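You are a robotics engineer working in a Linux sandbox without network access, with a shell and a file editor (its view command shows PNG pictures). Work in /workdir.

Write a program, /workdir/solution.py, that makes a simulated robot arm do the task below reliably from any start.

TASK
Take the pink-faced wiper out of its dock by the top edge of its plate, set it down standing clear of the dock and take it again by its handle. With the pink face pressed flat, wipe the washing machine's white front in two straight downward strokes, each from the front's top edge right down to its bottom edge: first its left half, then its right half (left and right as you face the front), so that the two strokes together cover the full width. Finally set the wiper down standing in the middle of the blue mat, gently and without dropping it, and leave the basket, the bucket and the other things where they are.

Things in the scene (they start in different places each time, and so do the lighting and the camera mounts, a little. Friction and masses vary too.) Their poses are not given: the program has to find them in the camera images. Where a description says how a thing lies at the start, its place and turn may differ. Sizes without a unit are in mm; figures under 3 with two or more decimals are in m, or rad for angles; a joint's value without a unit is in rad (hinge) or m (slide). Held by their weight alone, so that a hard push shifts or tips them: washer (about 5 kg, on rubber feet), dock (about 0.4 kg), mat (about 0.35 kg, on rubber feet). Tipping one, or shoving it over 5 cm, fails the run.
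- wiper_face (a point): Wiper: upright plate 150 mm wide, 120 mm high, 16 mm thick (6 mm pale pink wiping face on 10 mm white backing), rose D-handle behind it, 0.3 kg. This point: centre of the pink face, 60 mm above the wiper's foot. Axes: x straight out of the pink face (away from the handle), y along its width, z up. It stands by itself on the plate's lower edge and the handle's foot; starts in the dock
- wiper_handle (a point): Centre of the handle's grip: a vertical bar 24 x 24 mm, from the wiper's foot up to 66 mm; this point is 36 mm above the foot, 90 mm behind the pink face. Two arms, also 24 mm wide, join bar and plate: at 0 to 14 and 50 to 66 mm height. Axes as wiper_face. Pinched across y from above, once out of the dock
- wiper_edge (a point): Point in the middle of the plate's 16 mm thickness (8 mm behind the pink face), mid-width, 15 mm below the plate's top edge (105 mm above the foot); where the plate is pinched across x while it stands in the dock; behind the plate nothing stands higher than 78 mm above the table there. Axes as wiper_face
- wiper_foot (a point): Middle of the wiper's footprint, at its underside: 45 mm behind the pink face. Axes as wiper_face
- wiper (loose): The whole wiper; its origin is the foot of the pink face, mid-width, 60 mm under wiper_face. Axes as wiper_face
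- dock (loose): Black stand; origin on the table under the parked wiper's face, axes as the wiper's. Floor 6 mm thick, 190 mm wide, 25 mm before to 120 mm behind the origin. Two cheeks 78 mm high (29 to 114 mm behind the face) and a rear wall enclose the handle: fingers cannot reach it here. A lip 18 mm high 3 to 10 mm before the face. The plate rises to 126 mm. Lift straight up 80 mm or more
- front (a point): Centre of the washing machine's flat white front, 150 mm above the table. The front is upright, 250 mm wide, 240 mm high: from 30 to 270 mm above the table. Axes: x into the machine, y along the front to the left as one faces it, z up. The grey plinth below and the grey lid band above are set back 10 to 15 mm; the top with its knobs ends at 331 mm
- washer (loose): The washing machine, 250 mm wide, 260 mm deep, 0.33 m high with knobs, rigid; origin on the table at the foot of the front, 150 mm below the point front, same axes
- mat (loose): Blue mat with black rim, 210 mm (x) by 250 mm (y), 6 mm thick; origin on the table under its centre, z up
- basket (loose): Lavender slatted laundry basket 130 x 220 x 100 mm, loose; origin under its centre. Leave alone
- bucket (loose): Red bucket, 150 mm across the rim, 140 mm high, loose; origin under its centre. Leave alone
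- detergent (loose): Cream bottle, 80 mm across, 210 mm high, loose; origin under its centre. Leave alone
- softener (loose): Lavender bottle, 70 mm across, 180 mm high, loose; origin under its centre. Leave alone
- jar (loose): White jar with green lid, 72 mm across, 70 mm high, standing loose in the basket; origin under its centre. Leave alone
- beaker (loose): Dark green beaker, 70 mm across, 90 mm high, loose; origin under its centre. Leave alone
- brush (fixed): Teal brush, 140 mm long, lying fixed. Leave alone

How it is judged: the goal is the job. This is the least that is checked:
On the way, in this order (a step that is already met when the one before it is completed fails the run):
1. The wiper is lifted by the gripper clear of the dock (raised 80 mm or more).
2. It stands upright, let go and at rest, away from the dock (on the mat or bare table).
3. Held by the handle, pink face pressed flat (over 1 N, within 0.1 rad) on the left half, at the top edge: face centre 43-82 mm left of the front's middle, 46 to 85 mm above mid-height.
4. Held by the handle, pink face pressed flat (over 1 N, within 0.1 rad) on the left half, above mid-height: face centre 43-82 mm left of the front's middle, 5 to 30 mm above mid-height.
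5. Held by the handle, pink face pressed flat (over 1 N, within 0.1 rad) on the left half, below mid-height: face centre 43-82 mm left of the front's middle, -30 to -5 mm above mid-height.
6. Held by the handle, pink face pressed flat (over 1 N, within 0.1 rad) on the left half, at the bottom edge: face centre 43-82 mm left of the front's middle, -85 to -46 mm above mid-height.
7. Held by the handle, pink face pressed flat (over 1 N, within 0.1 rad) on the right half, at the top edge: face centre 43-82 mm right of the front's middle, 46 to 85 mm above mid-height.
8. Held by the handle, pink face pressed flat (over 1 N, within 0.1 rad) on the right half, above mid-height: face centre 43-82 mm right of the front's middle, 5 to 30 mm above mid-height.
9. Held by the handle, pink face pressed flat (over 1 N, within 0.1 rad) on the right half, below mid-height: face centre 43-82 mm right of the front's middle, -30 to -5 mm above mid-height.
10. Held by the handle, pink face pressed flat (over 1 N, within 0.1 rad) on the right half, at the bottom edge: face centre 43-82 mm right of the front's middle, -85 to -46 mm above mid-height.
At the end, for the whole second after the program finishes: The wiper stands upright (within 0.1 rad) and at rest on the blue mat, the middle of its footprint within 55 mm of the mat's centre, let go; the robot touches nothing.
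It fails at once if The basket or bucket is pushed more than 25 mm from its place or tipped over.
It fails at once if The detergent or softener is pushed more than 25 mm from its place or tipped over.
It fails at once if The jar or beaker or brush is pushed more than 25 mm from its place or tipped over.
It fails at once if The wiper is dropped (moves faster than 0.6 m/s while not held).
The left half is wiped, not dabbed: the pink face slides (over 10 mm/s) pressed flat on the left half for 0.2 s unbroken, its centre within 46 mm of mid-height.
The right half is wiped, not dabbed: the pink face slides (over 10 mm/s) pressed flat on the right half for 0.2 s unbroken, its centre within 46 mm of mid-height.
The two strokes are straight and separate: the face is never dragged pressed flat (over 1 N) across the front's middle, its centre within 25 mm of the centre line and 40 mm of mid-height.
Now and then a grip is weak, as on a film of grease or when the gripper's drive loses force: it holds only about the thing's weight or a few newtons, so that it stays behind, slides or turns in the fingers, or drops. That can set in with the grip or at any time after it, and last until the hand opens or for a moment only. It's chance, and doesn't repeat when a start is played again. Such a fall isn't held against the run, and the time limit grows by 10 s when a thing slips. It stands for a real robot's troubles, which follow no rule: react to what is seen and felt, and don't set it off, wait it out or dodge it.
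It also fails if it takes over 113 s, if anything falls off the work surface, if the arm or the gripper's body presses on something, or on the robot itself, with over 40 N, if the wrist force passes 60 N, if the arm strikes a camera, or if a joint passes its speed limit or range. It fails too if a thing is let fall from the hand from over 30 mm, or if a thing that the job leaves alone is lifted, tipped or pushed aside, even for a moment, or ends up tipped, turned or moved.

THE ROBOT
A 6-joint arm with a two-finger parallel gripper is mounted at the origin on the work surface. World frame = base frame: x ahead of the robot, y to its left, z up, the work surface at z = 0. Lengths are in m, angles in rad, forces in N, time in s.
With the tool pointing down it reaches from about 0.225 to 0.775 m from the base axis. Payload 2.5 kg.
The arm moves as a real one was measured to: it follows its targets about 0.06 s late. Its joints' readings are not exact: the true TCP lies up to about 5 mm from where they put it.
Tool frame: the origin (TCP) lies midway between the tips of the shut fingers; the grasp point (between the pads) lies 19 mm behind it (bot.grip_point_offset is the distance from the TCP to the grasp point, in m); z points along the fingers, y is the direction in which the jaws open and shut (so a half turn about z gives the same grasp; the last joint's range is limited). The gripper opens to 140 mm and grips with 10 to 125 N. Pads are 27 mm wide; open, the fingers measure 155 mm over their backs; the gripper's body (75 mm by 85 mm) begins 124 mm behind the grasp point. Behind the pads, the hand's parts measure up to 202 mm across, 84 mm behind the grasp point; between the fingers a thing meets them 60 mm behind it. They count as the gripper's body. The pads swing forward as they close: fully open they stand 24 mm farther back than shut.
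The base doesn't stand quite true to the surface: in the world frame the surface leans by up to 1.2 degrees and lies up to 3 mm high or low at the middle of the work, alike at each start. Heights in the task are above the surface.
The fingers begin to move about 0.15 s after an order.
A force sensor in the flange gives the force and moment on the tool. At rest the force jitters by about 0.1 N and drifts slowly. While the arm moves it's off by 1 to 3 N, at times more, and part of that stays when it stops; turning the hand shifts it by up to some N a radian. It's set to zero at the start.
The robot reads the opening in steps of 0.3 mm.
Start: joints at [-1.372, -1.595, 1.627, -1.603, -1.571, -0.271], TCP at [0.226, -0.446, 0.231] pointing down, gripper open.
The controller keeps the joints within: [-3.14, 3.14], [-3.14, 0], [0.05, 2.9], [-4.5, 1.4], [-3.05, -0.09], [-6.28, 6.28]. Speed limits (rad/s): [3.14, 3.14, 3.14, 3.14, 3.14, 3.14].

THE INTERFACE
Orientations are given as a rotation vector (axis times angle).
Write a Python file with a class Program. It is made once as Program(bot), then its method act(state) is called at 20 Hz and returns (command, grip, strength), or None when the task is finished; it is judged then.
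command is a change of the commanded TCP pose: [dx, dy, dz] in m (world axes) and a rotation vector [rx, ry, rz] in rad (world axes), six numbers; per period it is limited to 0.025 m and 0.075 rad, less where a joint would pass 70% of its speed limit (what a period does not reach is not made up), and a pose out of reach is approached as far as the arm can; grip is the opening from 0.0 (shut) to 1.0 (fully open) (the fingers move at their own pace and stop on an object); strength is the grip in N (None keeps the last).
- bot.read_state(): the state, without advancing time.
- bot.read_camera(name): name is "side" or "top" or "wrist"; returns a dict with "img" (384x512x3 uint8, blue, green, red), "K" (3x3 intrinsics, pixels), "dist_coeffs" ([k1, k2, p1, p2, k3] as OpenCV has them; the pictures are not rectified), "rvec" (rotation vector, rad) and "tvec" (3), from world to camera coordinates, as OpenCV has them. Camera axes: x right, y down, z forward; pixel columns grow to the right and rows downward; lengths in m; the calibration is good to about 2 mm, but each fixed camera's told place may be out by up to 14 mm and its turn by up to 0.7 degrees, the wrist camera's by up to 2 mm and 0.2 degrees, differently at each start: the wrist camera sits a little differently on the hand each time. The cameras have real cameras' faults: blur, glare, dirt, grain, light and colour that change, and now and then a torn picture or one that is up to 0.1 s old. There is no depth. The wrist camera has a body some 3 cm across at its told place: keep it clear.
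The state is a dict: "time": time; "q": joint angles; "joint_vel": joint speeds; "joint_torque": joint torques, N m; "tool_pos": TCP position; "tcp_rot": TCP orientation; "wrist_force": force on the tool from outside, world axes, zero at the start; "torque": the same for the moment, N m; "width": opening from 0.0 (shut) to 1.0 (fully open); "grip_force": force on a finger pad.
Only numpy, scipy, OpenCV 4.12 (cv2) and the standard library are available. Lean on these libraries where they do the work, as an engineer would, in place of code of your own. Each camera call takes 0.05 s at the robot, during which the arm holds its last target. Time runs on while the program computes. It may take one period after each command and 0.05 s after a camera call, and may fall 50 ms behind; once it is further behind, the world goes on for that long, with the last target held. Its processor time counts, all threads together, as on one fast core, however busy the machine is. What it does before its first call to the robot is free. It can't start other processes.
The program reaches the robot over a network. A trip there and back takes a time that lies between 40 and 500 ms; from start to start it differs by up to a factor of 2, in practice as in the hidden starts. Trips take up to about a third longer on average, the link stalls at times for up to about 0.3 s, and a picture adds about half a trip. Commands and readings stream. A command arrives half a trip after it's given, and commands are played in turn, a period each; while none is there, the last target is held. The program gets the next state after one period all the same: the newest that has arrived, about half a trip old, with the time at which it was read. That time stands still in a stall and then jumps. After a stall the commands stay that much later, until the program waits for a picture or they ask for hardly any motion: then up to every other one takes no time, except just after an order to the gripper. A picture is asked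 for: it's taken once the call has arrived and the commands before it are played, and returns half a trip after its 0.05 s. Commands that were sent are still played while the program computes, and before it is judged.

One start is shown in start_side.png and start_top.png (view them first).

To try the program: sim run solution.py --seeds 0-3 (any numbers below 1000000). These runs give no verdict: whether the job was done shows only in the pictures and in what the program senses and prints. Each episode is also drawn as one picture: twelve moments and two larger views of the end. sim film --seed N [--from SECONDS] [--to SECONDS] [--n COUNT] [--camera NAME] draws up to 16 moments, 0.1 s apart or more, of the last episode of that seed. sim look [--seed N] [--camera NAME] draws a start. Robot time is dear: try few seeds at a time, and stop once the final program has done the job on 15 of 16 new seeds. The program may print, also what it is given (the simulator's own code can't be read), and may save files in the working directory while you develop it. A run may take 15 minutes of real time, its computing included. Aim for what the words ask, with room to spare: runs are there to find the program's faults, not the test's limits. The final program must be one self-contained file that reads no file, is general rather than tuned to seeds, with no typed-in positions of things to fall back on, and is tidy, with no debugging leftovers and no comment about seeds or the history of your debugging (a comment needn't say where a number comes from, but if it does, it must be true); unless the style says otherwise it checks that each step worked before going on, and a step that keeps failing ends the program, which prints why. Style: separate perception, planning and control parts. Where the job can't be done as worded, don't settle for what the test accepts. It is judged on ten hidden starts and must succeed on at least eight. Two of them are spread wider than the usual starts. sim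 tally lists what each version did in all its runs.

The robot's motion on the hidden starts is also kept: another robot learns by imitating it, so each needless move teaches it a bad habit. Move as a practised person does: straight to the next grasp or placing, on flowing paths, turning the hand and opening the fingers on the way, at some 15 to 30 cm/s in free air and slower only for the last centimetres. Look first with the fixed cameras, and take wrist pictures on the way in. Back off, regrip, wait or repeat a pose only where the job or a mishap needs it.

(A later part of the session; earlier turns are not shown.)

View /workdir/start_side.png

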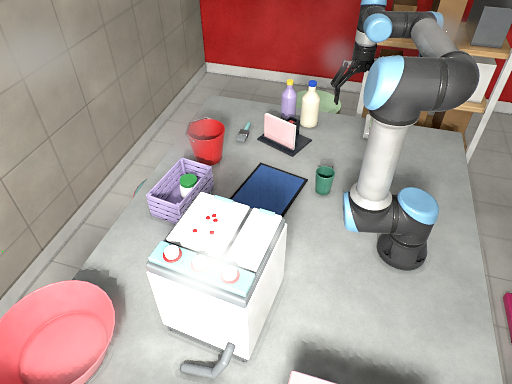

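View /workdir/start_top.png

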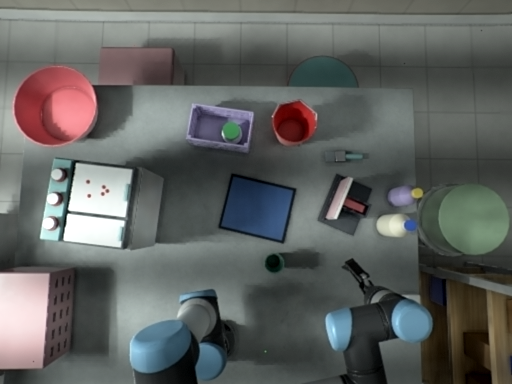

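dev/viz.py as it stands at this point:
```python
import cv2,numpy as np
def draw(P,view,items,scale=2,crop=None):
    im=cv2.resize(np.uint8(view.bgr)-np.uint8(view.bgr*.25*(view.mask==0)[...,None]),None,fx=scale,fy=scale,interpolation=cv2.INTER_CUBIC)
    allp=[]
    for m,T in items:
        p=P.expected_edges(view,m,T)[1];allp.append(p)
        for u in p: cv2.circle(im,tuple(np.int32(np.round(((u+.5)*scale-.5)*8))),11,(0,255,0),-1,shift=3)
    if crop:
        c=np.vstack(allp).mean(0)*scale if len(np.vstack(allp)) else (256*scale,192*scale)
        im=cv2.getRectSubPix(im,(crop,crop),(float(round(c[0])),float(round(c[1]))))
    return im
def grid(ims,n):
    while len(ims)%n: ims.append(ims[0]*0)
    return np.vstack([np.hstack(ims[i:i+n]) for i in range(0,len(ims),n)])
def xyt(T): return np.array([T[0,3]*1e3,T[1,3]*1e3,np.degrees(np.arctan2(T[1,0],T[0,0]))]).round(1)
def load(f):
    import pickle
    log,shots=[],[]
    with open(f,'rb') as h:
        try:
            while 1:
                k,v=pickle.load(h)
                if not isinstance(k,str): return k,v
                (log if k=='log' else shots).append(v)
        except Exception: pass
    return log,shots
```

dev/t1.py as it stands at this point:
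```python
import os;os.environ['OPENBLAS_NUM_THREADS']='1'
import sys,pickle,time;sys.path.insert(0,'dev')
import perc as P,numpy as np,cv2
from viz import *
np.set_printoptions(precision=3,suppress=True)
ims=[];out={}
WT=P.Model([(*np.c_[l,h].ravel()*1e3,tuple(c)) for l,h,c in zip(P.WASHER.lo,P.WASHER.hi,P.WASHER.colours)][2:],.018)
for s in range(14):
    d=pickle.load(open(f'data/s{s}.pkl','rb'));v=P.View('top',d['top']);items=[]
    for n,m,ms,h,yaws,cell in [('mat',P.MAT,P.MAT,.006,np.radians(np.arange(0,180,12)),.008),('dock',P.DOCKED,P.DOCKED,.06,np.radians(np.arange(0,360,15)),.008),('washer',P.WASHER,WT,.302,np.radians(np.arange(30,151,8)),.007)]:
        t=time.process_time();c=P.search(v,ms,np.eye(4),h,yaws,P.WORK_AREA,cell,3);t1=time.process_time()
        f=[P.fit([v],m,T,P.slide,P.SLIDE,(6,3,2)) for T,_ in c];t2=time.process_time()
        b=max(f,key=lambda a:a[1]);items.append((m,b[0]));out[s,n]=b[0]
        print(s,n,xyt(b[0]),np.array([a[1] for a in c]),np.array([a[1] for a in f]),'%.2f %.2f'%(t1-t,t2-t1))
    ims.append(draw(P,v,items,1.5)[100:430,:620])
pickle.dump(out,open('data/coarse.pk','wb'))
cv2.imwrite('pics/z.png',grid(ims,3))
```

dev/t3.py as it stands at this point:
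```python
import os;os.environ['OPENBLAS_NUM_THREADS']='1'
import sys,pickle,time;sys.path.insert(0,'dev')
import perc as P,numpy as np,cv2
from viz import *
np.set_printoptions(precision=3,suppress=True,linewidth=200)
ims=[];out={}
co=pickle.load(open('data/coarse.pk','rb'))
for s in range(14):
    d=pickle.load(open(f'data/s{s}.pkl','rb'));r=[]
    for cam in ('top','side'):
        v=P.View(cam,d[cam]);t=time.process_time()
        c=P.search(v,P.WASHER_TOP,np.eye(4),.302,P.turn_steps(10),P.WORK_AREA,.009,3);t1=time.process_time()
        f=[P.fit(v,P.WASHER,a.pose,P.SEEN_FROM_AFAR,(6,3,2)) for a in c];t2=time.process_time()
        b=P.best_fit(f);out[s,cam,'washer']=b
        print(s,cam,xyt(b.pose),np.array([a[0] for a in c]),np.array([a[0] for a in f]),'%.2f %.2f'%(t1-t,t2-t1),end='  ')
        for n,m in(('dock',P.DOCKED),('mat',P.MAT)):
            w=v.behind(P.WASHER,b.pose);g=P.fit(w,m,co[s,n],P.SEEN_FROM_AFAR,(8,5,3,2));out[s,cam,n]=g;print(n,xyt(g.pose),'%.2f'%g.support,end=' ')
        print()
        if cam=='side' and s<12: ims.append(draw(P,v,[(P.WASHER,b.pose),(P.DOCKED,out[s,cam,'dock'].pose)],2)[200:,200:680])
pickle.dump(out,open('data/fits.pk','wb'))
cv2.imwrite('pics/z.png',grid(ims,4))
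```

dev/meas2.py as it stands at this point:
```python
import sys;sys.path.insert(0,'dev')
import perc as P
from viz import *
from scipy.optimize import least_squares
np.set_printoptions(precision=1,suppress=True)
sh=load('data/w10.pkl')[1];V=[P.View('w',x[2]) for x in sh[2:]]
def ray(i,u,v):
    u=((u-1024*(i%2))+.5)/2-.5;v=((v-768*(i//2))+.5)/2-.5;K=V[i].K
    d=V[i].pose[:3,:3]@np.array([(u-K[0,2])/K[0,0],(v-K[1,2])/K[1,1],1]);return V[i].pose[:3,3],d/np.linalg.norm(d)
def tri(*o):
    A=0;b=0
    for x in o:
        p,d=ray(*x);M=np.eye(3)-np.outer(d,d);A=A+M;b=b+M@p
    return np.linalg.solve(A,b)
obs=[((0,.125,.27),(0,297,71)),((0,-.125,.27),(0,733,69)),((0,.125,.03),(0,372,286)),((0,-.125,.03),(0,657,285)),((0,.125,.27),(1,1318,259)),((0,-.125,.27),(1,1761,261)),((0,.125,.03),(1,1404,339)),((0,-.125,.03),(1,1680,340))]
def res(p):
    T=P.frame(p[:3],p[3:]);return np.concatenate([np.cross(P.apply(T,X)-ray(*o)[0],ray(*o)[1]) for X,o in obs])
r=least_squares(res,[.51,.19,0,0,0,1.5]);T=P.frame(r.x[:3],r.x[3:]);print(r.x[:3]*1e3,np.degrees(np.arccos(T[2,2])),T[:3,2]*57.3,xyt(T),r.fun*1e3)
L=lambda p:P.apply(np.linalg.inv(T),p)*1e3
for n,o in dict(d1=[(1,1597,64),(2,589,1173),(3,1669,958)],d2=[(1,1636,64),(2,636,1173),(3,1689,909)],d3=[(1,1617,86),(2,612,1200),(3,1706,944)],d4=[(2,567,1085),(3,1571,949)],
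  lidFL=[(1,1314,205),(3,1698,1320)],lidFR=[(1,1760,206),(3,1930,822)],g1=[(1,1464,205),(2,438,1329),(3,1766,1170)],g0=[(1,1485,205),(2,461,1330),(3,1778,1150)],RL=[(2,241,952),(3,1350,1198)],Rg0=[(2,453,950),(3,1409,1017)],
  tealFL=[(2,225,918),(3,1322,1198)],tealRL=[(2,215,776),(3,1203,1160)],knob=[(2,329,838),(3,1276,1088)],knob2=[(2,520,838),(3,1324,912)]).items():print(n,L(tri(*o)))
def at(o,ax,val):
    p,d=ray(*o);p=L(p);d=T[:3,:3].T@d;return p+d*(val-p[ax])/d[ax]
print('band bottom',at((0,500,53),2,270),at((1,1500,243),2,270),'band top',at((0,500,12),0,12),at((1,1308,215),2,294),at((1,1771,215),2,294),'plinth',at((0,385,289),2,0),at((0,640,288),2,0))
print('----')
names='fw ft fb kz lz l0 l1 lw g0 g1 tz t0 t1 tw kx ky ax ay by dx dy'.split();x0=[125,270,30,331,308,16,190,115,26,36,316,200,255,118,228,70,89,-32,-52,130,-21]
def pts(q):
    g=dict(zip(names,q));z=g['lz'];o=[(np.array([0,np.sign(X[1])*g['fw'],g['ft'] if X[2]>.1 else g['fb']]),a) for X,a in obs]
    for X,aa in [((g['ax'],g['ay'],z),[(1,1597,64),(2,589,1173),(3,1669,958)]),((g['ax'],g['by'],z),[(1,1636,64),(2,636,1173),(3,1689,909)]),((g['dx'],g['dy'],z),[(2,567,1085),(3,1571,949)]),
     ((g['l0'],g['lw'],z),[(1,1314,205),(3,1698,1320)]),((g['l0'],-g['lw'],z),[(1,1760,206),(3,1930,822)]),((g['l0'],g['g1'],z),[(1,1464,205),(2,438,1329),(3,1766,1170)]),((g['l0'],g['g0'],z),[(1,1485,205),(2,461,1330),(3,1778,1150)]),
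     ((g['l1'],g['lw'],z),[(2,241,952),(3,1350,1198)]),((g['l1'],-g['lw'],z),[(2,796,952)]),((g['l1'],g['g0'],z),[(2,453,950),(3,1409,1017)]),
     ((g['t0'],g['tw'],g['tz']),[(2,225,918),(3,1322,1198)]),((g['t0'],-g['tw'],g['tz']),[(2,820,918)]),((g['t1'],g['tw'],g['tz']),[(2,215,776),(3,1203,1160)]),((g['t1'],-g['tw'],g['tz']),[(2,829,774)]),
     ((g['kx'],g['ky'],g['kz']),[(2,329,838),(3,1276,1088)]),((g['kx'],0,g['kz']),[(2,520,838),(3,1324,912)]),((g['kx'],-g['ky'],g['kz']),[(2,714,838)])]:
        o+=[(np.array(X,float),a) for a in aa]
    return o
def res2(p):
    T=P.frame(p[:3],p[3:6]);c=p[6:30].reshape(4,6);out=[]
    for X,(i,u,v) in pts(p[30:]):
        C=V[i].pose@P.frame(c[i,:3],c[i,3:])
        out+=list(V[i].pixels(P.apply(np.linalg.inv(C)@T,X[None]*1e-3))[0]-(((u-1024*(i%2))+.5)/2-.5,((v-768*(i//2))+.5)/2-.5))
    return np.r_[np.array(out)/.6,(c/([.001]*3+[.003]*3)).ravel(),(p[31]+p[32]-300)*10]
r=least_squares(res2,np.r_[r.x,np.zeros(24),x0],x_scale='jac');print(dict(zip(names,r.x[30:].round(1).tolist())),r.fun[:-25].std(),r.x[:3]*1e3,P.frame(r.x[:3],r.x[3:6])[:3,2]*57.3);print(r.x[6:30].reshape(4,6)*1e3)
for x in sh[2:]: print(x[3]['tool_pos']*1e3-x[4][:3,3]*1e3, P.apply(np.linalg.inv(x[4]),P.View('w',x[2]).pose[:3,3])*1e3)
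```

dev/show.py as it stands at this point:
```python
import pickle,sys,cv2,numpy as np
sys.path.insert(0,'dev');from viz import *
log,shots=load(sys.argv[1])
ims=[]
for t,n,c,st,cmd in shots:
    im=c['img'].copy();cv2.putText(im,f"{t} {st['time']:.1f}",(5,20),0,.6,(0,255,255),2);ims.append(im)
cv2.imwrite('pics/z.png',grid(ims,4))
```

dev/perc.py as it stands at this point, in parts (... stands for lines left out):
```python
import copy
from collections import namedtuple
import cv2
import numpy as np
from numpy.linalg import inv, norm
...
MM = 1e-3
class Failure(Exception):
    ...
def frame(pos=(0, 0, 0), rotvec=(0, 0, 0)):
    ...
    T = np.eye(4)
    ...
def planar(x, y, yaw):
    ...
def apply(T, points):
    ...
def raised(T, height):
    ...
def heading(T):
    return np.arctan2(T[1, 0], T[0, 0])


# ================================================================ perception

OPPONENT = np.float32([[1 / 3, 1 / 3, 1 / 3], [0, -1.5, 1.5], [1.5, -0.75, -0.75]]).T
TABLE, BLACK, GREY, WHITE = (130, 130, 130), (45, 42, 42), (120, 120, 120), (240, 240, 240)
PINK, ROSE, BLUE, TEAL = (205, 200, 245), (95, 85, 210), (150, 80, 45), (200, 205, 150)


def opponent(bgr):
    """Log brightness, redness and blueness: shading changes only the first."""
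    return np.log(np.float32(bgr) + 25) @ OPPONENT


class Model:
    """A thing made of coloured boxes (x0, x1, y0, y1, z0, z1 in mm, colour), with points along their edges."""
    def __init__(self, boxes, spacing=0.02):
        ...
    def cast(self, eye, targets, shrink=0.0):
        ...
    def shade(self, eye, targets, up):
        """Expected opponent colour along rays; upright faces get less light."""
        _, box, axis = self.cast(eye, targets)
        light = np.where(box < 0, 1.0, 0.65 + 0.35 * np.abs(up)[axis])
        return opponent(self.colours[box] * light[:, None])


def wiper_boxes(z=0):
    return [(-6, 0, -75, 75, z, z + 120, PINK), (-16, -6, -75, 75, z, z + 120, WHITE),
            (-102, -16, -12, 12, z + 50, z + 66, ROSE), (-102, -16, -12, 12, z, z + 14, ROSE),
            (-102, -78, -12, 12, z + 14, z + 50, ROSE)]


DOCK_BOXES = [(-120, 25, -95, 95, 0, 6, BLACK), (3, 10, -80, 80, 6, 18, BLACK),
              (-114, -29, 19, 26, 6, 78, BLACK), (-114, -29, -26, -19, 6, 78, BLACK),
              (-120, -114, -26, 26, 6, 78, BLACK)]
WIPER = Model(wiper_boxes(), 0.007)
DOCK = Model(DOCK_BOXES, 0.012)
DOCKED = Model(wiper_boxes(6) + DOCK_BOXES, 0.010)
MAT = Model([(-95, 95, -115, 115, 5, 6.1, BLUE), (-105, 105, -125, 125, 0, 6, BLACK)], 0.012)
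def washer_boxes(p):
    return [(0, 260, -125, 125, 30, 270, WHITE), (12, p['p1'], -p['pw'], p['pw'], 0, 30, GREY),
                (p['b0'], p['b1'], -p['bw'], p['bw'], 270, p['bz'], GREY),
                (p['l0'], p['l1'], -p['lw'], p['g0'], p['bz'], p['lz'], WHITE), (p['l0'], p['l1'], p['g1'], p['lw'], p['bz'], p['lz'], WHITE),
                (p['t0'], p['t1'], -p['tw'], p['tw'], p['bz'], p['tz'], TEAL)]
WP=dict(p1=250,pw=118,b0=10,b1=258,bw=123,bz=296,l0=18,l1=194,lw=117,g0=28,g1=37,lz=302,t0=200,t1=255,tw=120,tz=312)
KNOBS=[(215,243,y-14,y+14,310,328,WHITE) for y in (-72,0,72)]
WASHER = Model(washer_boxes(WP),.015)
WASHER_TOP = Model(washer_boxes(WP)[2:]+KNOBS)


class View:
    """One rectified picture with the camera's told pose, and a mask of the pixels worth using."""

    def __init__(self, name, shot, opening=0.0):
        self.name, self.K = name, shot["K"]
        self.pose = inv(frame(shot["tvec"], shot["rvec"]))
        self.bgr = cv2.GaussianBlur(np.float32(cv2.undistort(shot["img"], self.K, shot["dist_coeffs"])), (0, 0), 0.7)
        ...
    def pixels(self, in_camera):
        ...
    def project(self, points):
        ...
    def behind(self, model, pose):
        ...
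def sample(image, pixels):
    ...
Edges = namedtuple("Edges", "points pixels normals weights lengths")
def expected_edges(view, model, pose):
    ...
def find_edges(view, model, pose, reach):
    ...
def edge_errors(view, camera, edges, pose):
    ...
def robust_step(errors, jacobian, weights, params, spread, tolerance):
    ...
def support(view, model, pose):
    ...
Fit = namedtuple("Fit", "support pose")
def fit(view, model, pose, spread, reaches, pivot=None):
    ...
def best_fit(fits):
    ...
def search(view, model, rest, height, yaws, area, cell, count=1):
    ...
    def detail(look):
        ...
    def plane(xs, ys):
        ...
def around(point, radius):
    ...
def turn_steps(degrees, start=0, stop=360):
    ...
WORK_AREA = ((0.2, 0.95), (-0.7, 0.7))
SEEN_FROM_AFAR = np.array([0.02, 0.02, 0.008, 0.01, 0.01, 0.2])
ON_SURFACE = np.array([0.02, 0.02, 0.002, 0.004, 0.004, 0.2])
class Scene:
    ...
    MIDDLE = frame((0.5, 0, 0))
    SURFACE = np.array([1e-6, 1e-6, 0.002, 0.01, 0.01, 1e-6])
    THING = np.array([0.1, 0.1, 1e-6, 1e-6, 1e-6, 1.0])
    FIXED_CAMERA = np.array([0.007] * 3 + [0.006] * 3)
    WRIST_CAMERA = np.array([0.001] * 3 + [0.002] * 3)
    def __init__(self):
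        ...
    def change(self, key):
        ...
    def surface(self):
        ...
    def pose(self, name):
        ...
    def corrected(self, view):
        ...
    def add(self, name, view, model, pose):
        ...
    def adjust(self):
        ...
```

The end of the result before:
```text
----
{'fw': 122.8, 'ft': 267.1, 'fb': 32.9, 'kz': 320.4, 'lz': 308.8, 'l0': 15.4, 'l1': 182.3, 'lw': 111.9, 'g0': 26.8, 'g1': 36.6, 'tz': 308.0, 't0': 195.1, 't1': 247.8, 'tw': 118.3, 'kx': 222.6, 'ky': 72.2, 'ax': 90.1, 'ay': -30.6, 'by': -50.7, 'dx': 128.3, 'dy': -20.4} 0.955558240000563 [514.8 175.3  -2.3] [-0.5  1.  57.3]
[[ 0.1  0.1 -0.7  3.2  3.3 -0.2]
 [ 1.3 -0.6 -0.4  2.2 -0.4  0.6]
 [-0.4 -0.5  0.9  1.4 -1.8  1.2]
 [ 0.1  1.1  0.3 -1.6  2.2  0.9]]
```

```bash
cd /workdir; cat > dev/calib.py <<'E'
import os;os.environ['OPENBLAS_NUM_THREADS']='1'
import sys,pickle;sys.path.insert(0,'dev')
import perc as P,numpy as np,cv2
from viz import *
np.set_printoptions(precision=2,suppress=True,linewidth=200)
def boxes(p):
    return [(0,p['dp'],-p['fw'],p['fw'],p['fb'],p['ft'],P.WHITE),(14,p['p1'],-p['pw'],p['pw'],0,p['fb'],P.GREY),
      (p['b0'],p['b1'],-p['bw'],p['bw'],p['ft'],p['bz'],P.GREY),(p['l0'],p['l1'],-p['lw'],p['g0'],p['bz'],p['lz'],P.WHITE),(p['l0'],p['l1'],p['g1'],p['lw'],p['bz'],p['lz'],P.WHITE),
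      (p['t0'],p['t1'],-p['tw'],p['tw'],p['bz'],p['tz'],P.TEAL)]
W=dict(dp=260,fw=125,fb=30,ft=270,p1=250,pw=118,b0=12,b1=256,bw=123,bz=298,l0=16,l1=186,lw=114,g0=27,g1=37,lz=307,t0=197,t1=252,tw=119,tz=313)
names=list(W);x0=np.array(list(W.values()),float);x=x0.copy();sd=np.array([.3 if n in('fw','fb','ft') else 3 for n in names])
co=pickle.load(open('data/coarse.pk','rb'));fits=pickle.load(open('data/fits.pk','rb'))
def ident(m):
    out=[]
    for q,st in zip(m.points,m.steps):
        pass
data={}
for s in range(14):
    if s==11: continue
    d=pickle.load(open(f'data/s{s}.pkl','rb'));data[s]=[P.View(c,d[c]) for c in('top','side')]
    if s==10: data[s]+=[P.View('wrist',x_[2],.14) for x_ in load('data/w10.pkl')[1][2:]]
    if s in(2,3,4,8):
        sh=load(f'data/e{s}.pkl')[1];data[s]+=[P.View('wrist',x_[2],x_[3]['width']*.14) for x_ in sh if x_[0]=='hover'][:1]
        if s==8:data[s]+=[P.View('wrist',x_[2],x_[3]['width']*.14) for x_ in sh if x_[0] in('carry','press')]
pose={}
for it in range(7):
    M=P.Model(boxes(dict(zip(names,x))),.015)
    own=[];
    for b,c in enumerate(M.corners):
        n=sum(int(np.ceil(np.linalg.norm(c[a|bit]-c[a])/.015)) for bit in(1,2,4) for a in range(8) if not a&bit);own+=[b]*n
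    own=np.array(own);fr=(M.points-M.lo[own])/(M.hi-M.lo)[own]
    def pts(x):
        sp=np.array([b[:6] for b in boxes(dict(zip(names,x)))])*1e-3;return sp[own,0::2]+fr*(sp[own,1::2]-sp[own,0::2])
    dP=np.stack([pts(x+np.eye(len(x))[k])-pts(x) for k in range(len(x))],-1)
    idx={tuple(p):i for i,p in enumerate(M.points)}
    H=np.diag(sd**-2.);g=(x-x0)/sd**2;sup=[];ims=[];S=[]
    for s,views in data.items():
        sc=P.Scene()
        for k,v in enumerate(views):
            if k==2: sc.adjust()
            for n,m in(('washer',M),('dock',P.DOCKED),('mat',P.MAT)):
                w=v
                if v.name=='wrist':
                    if n=='dock' and (s==10 or k>2): continue
                    if n=='washer' and s not in(8,10):continue
                    T=pose.get((s,k,n),sc.pose(n));f=P.fit(v,m,T,P.ON_SURFACE*[1,1,2,2,2,1],(14,8,4,2) if it==0 else (3,2))
                else:
                    T=fits[s,'top',n].pose
                    if n=='washer' and k==1 and it==0:
                        T=P.search(v,P.Model(boxes(W)[2:]),np.eye(4),.305,P.heading(T)+np.array([0]),P.around(P.apply(T,[.13,0,0]),.04),.005)[0].pose
                    if n=='mat' and k==1:w=v.behind(M,pose[s,1,'washer'])
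                    f=P.fit(w,m,pose.get((s,k,n),T),P.SEEN_FROM_AFAR,(8,5,3,2) if it==0 else (3,2))
                pose[s,k,n]=f.pose
                if n=='washer':
                    sup.append(f.support)
                    if s in(10,) or (s in (8,) and k!=2):ims.append(draw(P,v,[(m,f.pose)],2,640))
                if f.support>.4: sc.add(n,w,m,f.pose)
            if k>=2: sc.adjust()
        sc.adjust();sc.adjust();S.append([s,*(sc.params['surface'][2:5]*[1e3,57.3,57.3])])
        keys=list(sc.params);rows=[];E=[];Wt=[]
        for name,ck,view,e in sc.sightings:
            C,T=view.pose@sc.change(ck),sc.pose(name);er,de=P.edge_errors(view,C,e,T)
            row=np.zeros((len(er),len(keys),6));row[:,0]=de(sc.MIDDLE);row[:,keys.index(name)]=de(T);row[:,keys.index(ck)]=-de(C)
            Jd=np.einsum('nc,nck->nk',de(T)[:,:3],dP[[idx[tuple(p)] for p in e.points]]) if name=='washer' and len(er) else np.zeros((len(er),len(x)))
            rows.append(np.c_[row.reshape(len(er),-1),Jd]);E.append(er);Wt.append(e.weights/(1+(er/2)**2)**2/1.5)
        J=np.vstack(rows);E=np.concatenate(E);Wt=np.concatenate(Wt);n=6*len(keys)
        A=(J.T*Wt)@J;b=(J.T*Wt)@E;sp=np.concatenate([sc.spread[k] for k in keys]);A[:n,:n]+=np.diag(sp**-2);b[:n]+=np.concatenate([sc.params[k] for k in keys])/sp**2
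        G=np.linalg.solve(A[:n,:n],A[:n,n:]);H+=A[n:,n:]-A[n:,:n]@G;g+=b[n:]-G.T@b[:n]
    x=x-np.linalg.solve(H,g);print(it,np.mean(sup).round(3),np.min(sup).round(2),dict(zip(names,x.round(1).tolist())))
print(np.array(S).T,np.array(sup))
cv2.imwrite('pics/z.png',grid(ims[:9],3))
E
python3 dev/calib.py
```

View /workdir/pics/z.png

```text
0 0.655 0.0 {'dp': 260.9, 'fw': 123.5, 'fb': 30.4, 'ft': 270.0, 'p1': 256.1, 'pw': 119.2, 'b0': 11.9, 'b1': 257.6, 'bw': 121.4, 'bz': 296.9, 'l0': 15.5, 'l1': 184.6, 'lw': 113.2, 'g0': 26.5, 'g1': 36.8, 'lz': 305.5, 't0': 194.7, 't1': 249.9, 'tw': 117.3, 'tz': 309.6}
1 0.693 0.0 {'dp': 259.0, 'fw': 123.2, 'fb': 30.1, 'ft': 270.2, 'p1': 256.6, 'pw': 120.2, 'b0': 12.0, 'b1': 257.9, 'bw': 120.8, 'bz': 296.7, 'l0': 15.3, 'l1': 184.6, 'lw': 113.0, 'g0': 26.4, 'g1': 36.8, 'lz': 305.1, 't0': 193.5, 't1': 249.0, 'tw': 116.8, 'tz': 308.4}
2 0.711 0.03 {'dp': 257.8, 'fw': 123.0, 'fb': 29.9, 'ft': 270.3, 'p1': 255.9, 'pw': 121.4, 'b0': 12.0, 'b1': 258.0, 'bw': 120.6, 'bz': 296.5, 'l0': 15.0, 'l1': 184.5, 'lw': 113.0, 'g0': 26.4, 'g1': 36.8, 'lz': 304.9, 't0': 192.9, 't1': 248.5, 'tw': 116.6, 'tz': 308.1}
3 0.712 0.03 {'dp': 257.8, 'fw': 123.1, 'fb': 29.9, 'ft': 270.4, 'p1': 256.0, 'pw': 123.6, 'b0': 12.7, 'b1': 258.3, 'bw': 120.6, 'bz': 296.1, 'l0': 14.9, 'l1': 184.7, 'lw': 113.0, 'g0': 26.4, 'g1': 36.9, 'lz': 304.9, 't0': 192.9, 't1': 248.5, 'tw': 116.6, 'tz': 307.9}
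4 0.711 0.03 {'dp': 259.2, 'fw': 123.3, 'fb': 30.2, 'ft': 270.3, 'p1': 256.7, 'pw': 124.0, 'b0': 13.3, 'b1': 258.4, 'bw': 120.7, 'bz': 295.8, 'l0': 14.7, 'l1': 184.6, 'lw': 113.1, 'g0': 26.5, 'g1': 36.9, 'lz': 304.9, 't0': 192.8, 't1': 248.6, 'tw': 116.8, 'tz': 307.9}
5 0.716 0.03 {'dp': 257.9, 'fw': 123.2, 'fb': 30.0, 'ft': 270.4, 'p1': 256.0, 'pw': 123.9, 'b0': 13.9, 'b1': 258.2, 'bw': 120.5, 'bz': 295.7, 'l0': 14.7, 'l1': 184.5, 'lw': 113.1, 'g0': 26.5, 'g1': 36.8, 'lz': 305.1, 't0': 192.6, 't1': 248.3, 'tw': 116.6, 'tz': 307.9}
6 0.719 0.03 {'dp': 257.8, 'fw': 123.2, 'fb': 30.0, 'ft': 270.4, 'p1': 255.9, 'pw': 123.9, 'b0': 14.5, 'b1': 258.2, 'bw': 120.4, 'bz': 295.3, 'l0': 14.8, 'l1': 184.5, 'lw': 113.0, 'g0': 26.4, 'g1': 36.8, 'lz': 305.1, 't0': 192.7, 't1': 248.3, 'tw': 116.6, 'tz': 307.8}
[[ 0.    1.    2.    3.    4.    5.    6.    7.    8.    9.   10.   12.   13.  ]
 [-0.13 -0.25  1.99 -0.68 -2.78  0.12  0.85  0.4   0.45 -0.22 -1.33  0.39  0.65]
 [-0.52 -0.63 -0.67 -1.01 -0.86 -0.54 -0.79 -0.67 -1.1  -0.43 -0.25 -0.46 -0.45]
 [-0.11  0.27 -0.46 -0.24  0.05  0.26 -0.41 -0.41 -0.18 -0.21 -0.63  0.18  0.22]] [0.79 0.77 0.64 0.8  0.72 0.82 0.63 0.82 0.75 0.85 0.71 0.8  0.82 0.79 0.75 0.71 0.66 0.84 0.03 0.48 0.44 0.69 0.86 0.71 0.83 0.71 0.62 0.72 0.83 0.7  0.78 0.82 0.73 0.83]
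```

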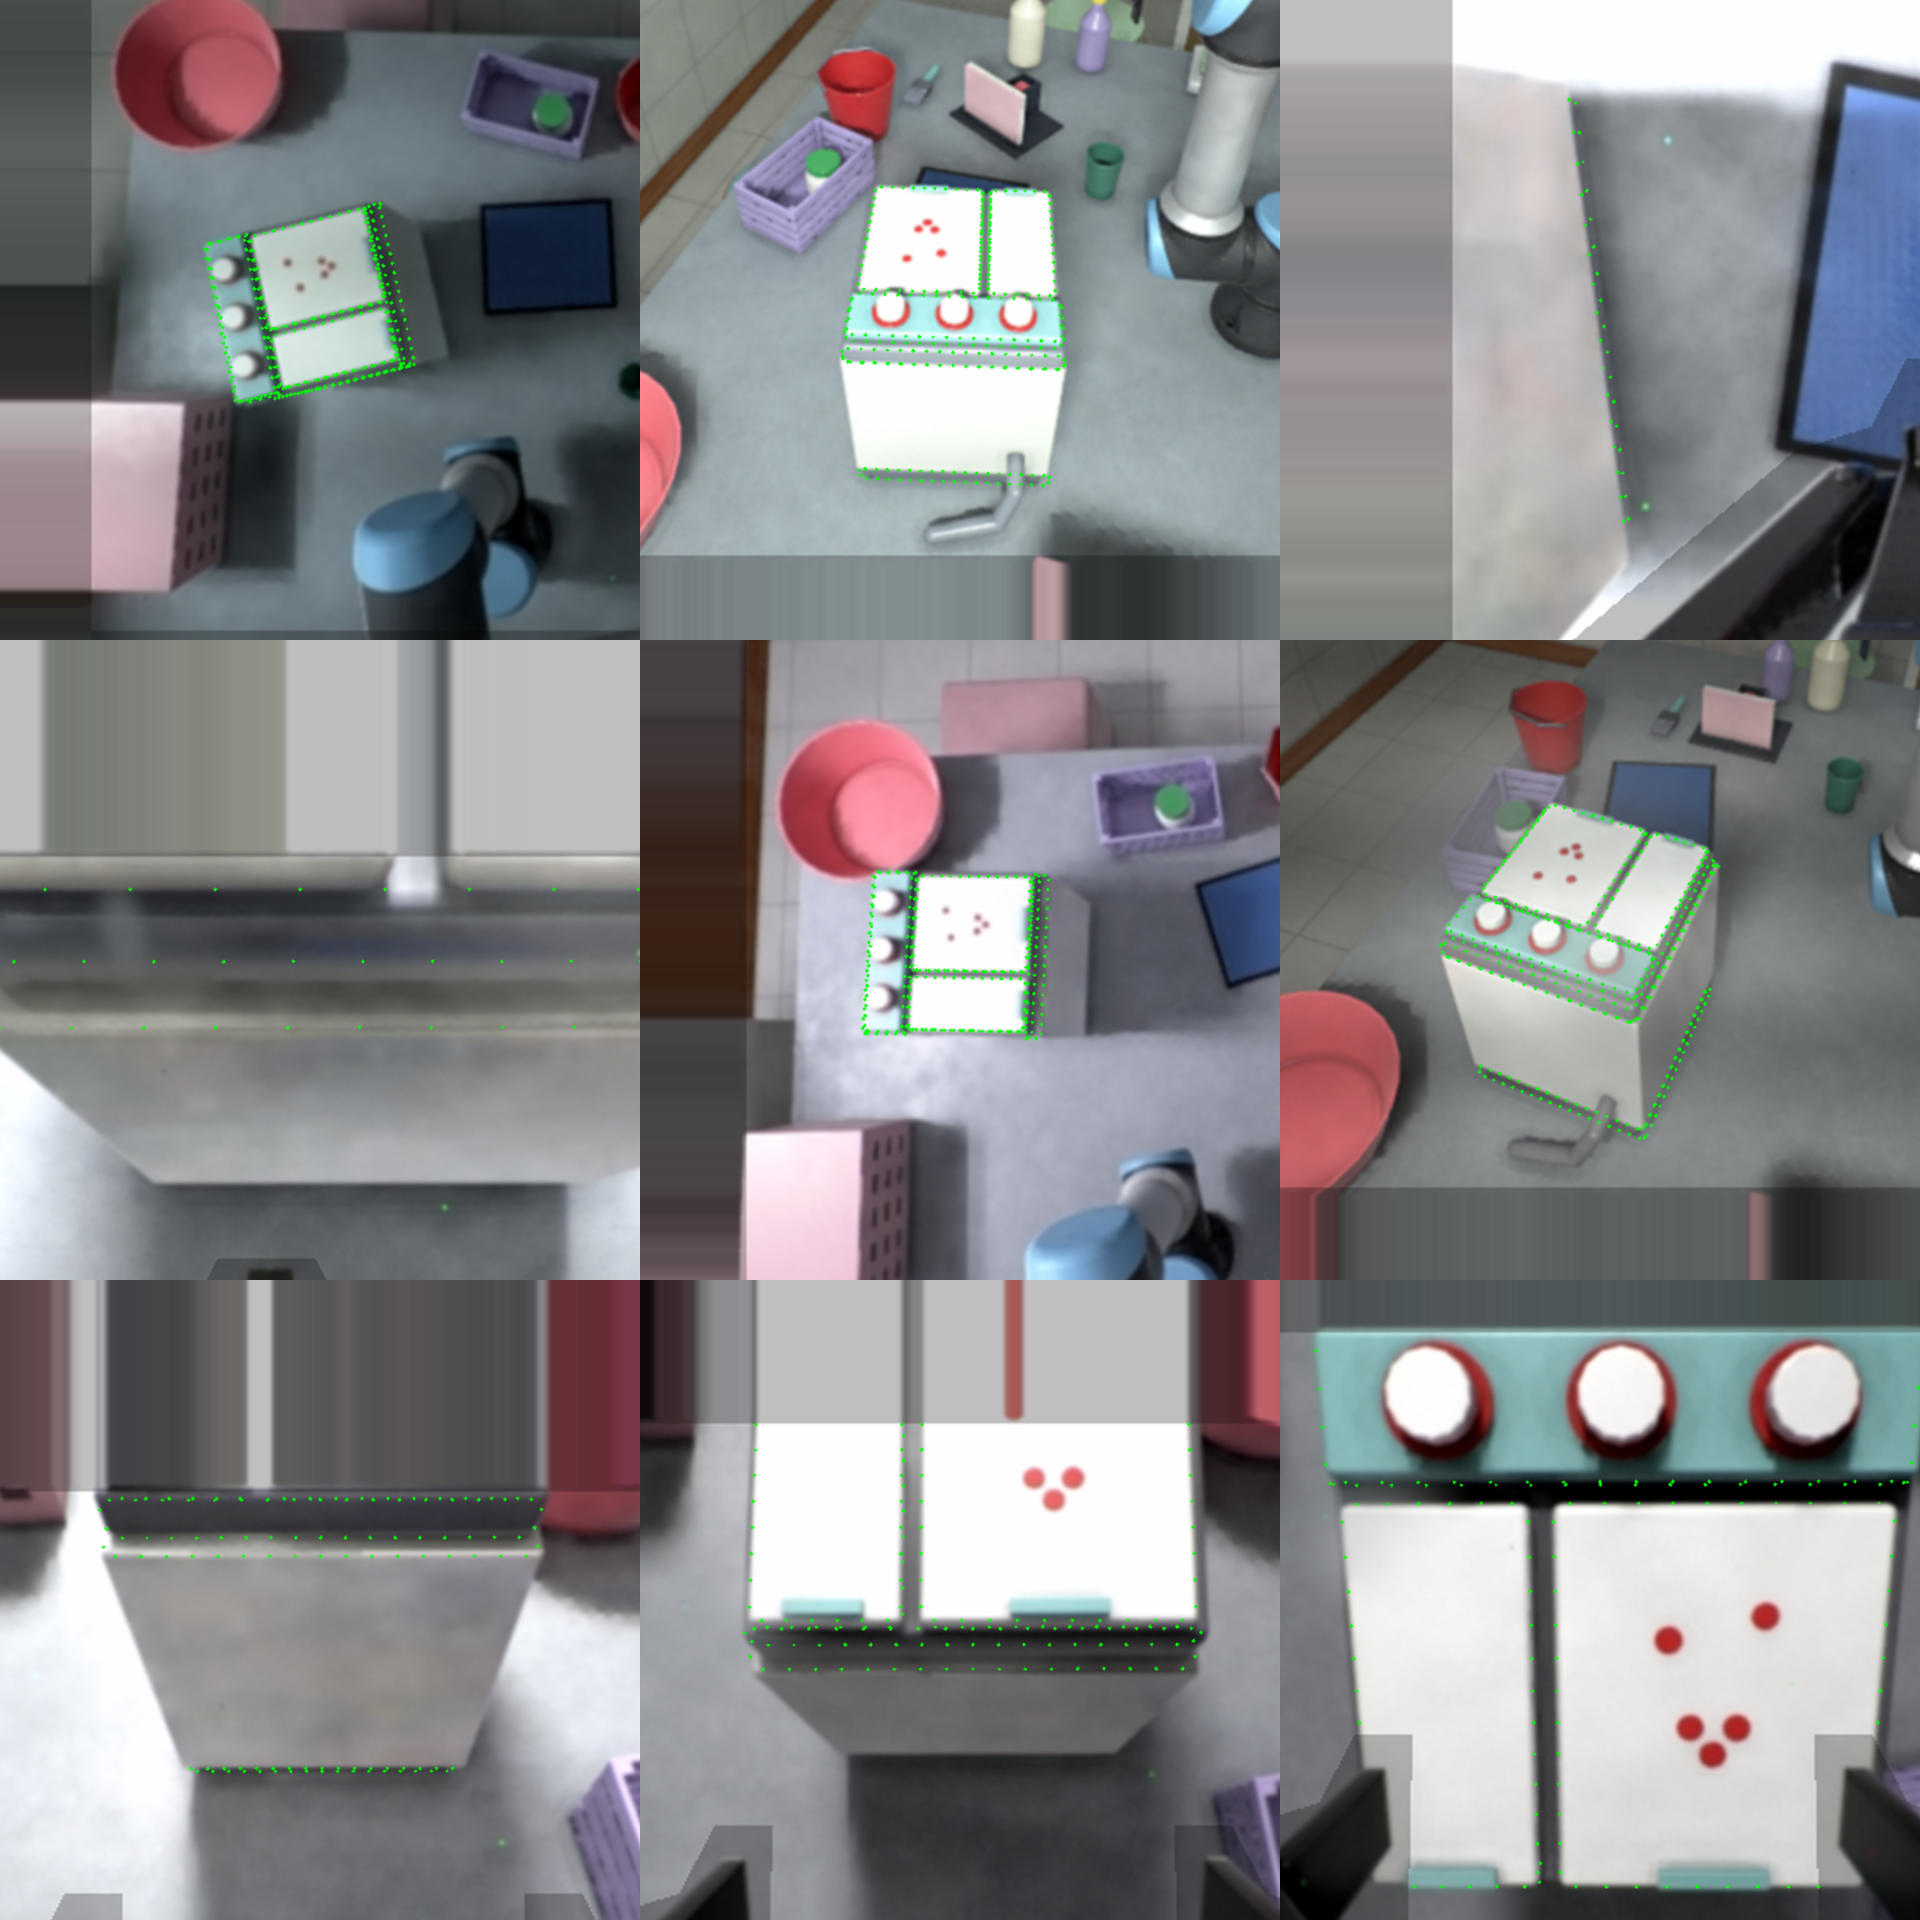

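```bash
cd /workdir; python3 - <<'E'
s=open('dev/perc.py').read()
a=s.index("def washer_boxes");b=s.index("class View")
s=s[:a]+'''WASHER_TOP_BOXES = [(13, 258, -121, 121, 270, 296, GREY), (15, 185, -113, 26.5, 296, 305, WHITE),
                    (15, 185, 36.8, 113, 296, 305, WHITE), (193, 248, -117, 117, 296, 308, TEAL)]
WASHER = Model([(0, 258, -123.5, 123.5, 30, 270, WHITE), (14, 255, -121, 121, 0, 30, GREY)] + WASHER_TOP_BOXES, 0.015)
WASHER_TOP = Model(WASHER_TOP_BOXES + [(208, 238, y - 15, y + 15, 308, 322, WHITE) for y in (-72, 0, 72)])
BYSTANDERS = {
    "basket": Model([(-65, 65, -110, 110, 0, 100, LAVENDER)]),
    "bucket": Model(drum(58, 0, 70, RED) + drum(75, 70, 140, RED)),
    "beaker": Model(drum(35, 0, 90, GREEN)),
    "detergent": Model(drum(40, 0, 150, CREAM) + drum(18, 150, 190, CREAM) + drum(16, 190, 210, CAP_BLUE)),
    "softener": Model(drum(35, 0, 125, LAVENDER) + drum(16, 125, 160, LAVENDER) + drum(15, 160, 180, YELLOW)),
}


'''+s[b:]
s=s.replace("def wiper_boxes",'''def drum(radius, z0, z1, colour):
    """Three boxes that make a roughly round upright body."""
    return [(-a * radius, a * radius, -b * radius, b * radius, z0, z1, colour) for a, b in ((1, 0.4), (0.4, 1), (0.78, 0.78))]


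def wiper_boxes''').replace("(200, 205, 150)\n","(200, 205, 150)\nRED, LAVENDER, GREEN = (35, 35, 170), (190, 125, 145), (55, 75, 25)\nCREAM, CAP_BLUE, YELLOW = (195, 220, 230), (190, 75, 45), (70, 190, 220)\n")
open('dev/perc.py','w').write(s)
E
cat > dev/t4.py <<'E'
import os;os.environ['OPENBLAS_NUM_THREADS']='1'
import sys,pickle,time;sys.path.insert(0,'dev')
import perc as P,numpy as np,cv2
from viz import *
np.set_printoptions(precision=2,suppress=True,linewidth=200)
ims=[]
for s in range(14):
    d=pickle.load(open(f'data/s{s}.pkl','rb'));v=P.View('top',d['top']);im=np.uint8(cv2.resize(v.bgr,None,fx=1.5,fy=1.5));t=time.process_time();print(s,end=' ')
    for n,m in P.BYSTANDERS.items():
        yaws=P.turn_steps(20,0,180) if n=='basket' else [0];h=m.hi[:,2].max()*.6
        c=P.search(v,m,np.eye(4),h,yaws,P.WORK_AREA,.01,3)
        c=[P.search(v,m,np.eye(4),h,[P.heading(a.pose)],P.around(a.pose[:3,3],.04),.006)[0] for a in c]
        print(n,np.array([a[0] for a in c]),end=' ');b=P.best_fit(c)
        cv2.polylines(im,[cv2.convexHull(np.int32(1.5*v.project(P.apply(b.pose,m.corners.reshape(-1,3)))))],True,(0,255,255))
    print('%.2f'%(time.process_time()-t),end=' ');ims.append(im[70:450,50:690])
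    for cam in('top','side'):
        v=P.View(cam,d[cam]);c=P.search(v,P.WASHER_TOP,np.eye(4),.302,P.turn_steps(10),P.WORK_AREA,.009,3)
        print(np.array([a[0] for a in c]),np.array([P.fit(v,P.WASHER,a.pose,P.SEEN_FROM_AFAR,(6,3,2))[0] for a in c]),end=' ')
    print()
cv2.imwrite('pics/z.png',grid(ims,3))
E
python3 dev/t4.py
```

View /workdir/pics/z.png

```text
0 basket [0.29 0.18 0.23] bucket [0.58 0.22 0.47] beaker [0.67 0.33 0.45] detergent [0.77 0.24 0.2 ] softener [0.59 0.13 0.2 ] 0.23 [0.57 0.4  0.39] [0.8  0.29 0.25] [0.39 0.38 0.37] [0.19 0.77 0.19] 
1 basket [0.19 0.18 0.18] bucket [0.59 0.32 0.27] beaker [0.66 0.55 0.38] detergent [0.7  0.18 0.17] softener [0.54 0.14 0.17] 0.20 [0.48 0.38 0.38] [0.65 0.18 0.18] [0.5  0.49 0.48] [0.15 0.24 0.26] 
2 basket [0.12 0.2  0.14] bucket [0.61 0.28 0.1 ] beaker [0.63 0.38 0.42] detergent [0.77 0.18 0.14] softener [0.61 0.13 0.16] 0.20 [0.55 0.38 0.36] [0.72 0.26 0.19] [0.39 0.33 0.3 ] [0.84 0.47 0.13] 
3 basket [0.17 0.17 0.17] bucket [0.64 0.3  0.23] beaker [0.64 0.51 0.35] detergent [0.71 0.16 0.21] softener [0.72 0.13 0.13] 0.19 [0.53 0.39 0.37] [0.61 0.36 0.06] [0.43 0.43 0.41] [0.17 0.19 0.18] 
4 basket [0.25 0.2  0.23] bucket [0.59 0.32 0.42] beaker [0.67 0.51 0.38] detergent [0.61 0.11 0.18] softener [0.63 0.14 0.16] 0.21 [0.58 0.42 0.35] [0.74 0.34 0.09] [0.46 0.34 0.34] [0.83 0.53 0.22] 
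5 basket [0.31 0.23 0.11] bucket [0.64 0.1  0.24] beaker [0.62 0.33 0.23] detergent [0.59 0.21 0.17] softener [0.42 0.17 0.14] 0.21 [0.61 0.45 0.37] [0.7  0.29 0.13] [0.36 0.35 0.35] [0.09 0.2  0.07] 
6 basket [0.22 0.28 0.14] bucket [0.53 0.45 0.3 ] beaker [0.78 0.47 0.39] detergent [0.6  0.23 0.21] softener [0.75 0.14 0.17] 0.19 [0.5  0.4  0.38] [0.81 0.11 0.53] [0.42 0.32 0.32] [0.78 0.51 0.23] 
7 basket [0.2  0.23 0.2 ] bucket [0.57 0.4  0.5 ] beaker [0.63 0.59 0.53] detergent [0.59 0.17 0.26] softener [0.65 0.13 0.15] 0.21 [0.61 0.48 0.34] [0.75 0.41 0.23] [0.32 0.32 0.3 ] [0.07 0.05 0.12] 
8 basket [0.27 0.24 0.17] bucket [0.62 0.35 0.28] beaker [0.57 0.51 0.44] detergent [0.66 0.17 0.15] softener [0.62 0.1  0.14] 0.20 [0.55 0.41 0.35] [0.67 0.42 0.17] [0.46 0.34 0.34] [0.84 0.28 0.3 ] 
9 basket [0.22 0.17 0.18] bucket [0.55 0.12 0.19] beaker [0.62 0.39 0.45] detergent [0.71 0.22 0.18] softener [0.51 0.14 0.19] 0.20 [0.43 0.36 0.32] [0.67 0.46 0.14] [0.49 0.45 0.42] [0.86 0.22 0.16] 
10 basket [0.26 0.19 0.16] bucket [0.58 0.38 0.11] beaker [0.64 0.36 0.38] detergent [0.58 0.15 0.21] softener [0.55 0.13 0.16] 0.19 [0.5  0.4  0.34] [0.69 0.27 0.33] [0.49 0.4  0.39] [0.81 0.24 0.24] 
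11 basket [0.26 0.22 0.14] bucket [0.64 0.17 0.29] beaker [0.28 0.34 0.4 ] detergent [0.58 0.21 0.13] softener [0.4  0.14 0.18] 0.19 [0.36 0.35 0.33] [0.06 0.08 0.06] [0.46 0.36 0.36] [0.8  0.16 0.45] 
12 basket [0.25 0.22 0.17] bucket [0.58 0.1  0.38] beaker [0.66 0.37 0.45] detergent [0.63 0.18 0.29] softener [0.58 0.13 0.16] 0.19 [0.6  0.47 0.36] [0.76 0.33 0.26] [0.45 0.39 0.39] [0.82 0.17 0.19] 
13 basket [0.21 0.21 0.18] bucket [0.71 0.24 0.13] beaker [0.57 0.36 0.49] detergent [0.59 0.17 0.11] softener [0.67 0.15 0.17] 0.20 [0.66 0.5  0.39] [0.72 0.42 0.47] [0.53 0.4  0.38] [0.84 0.13 0.17]
```

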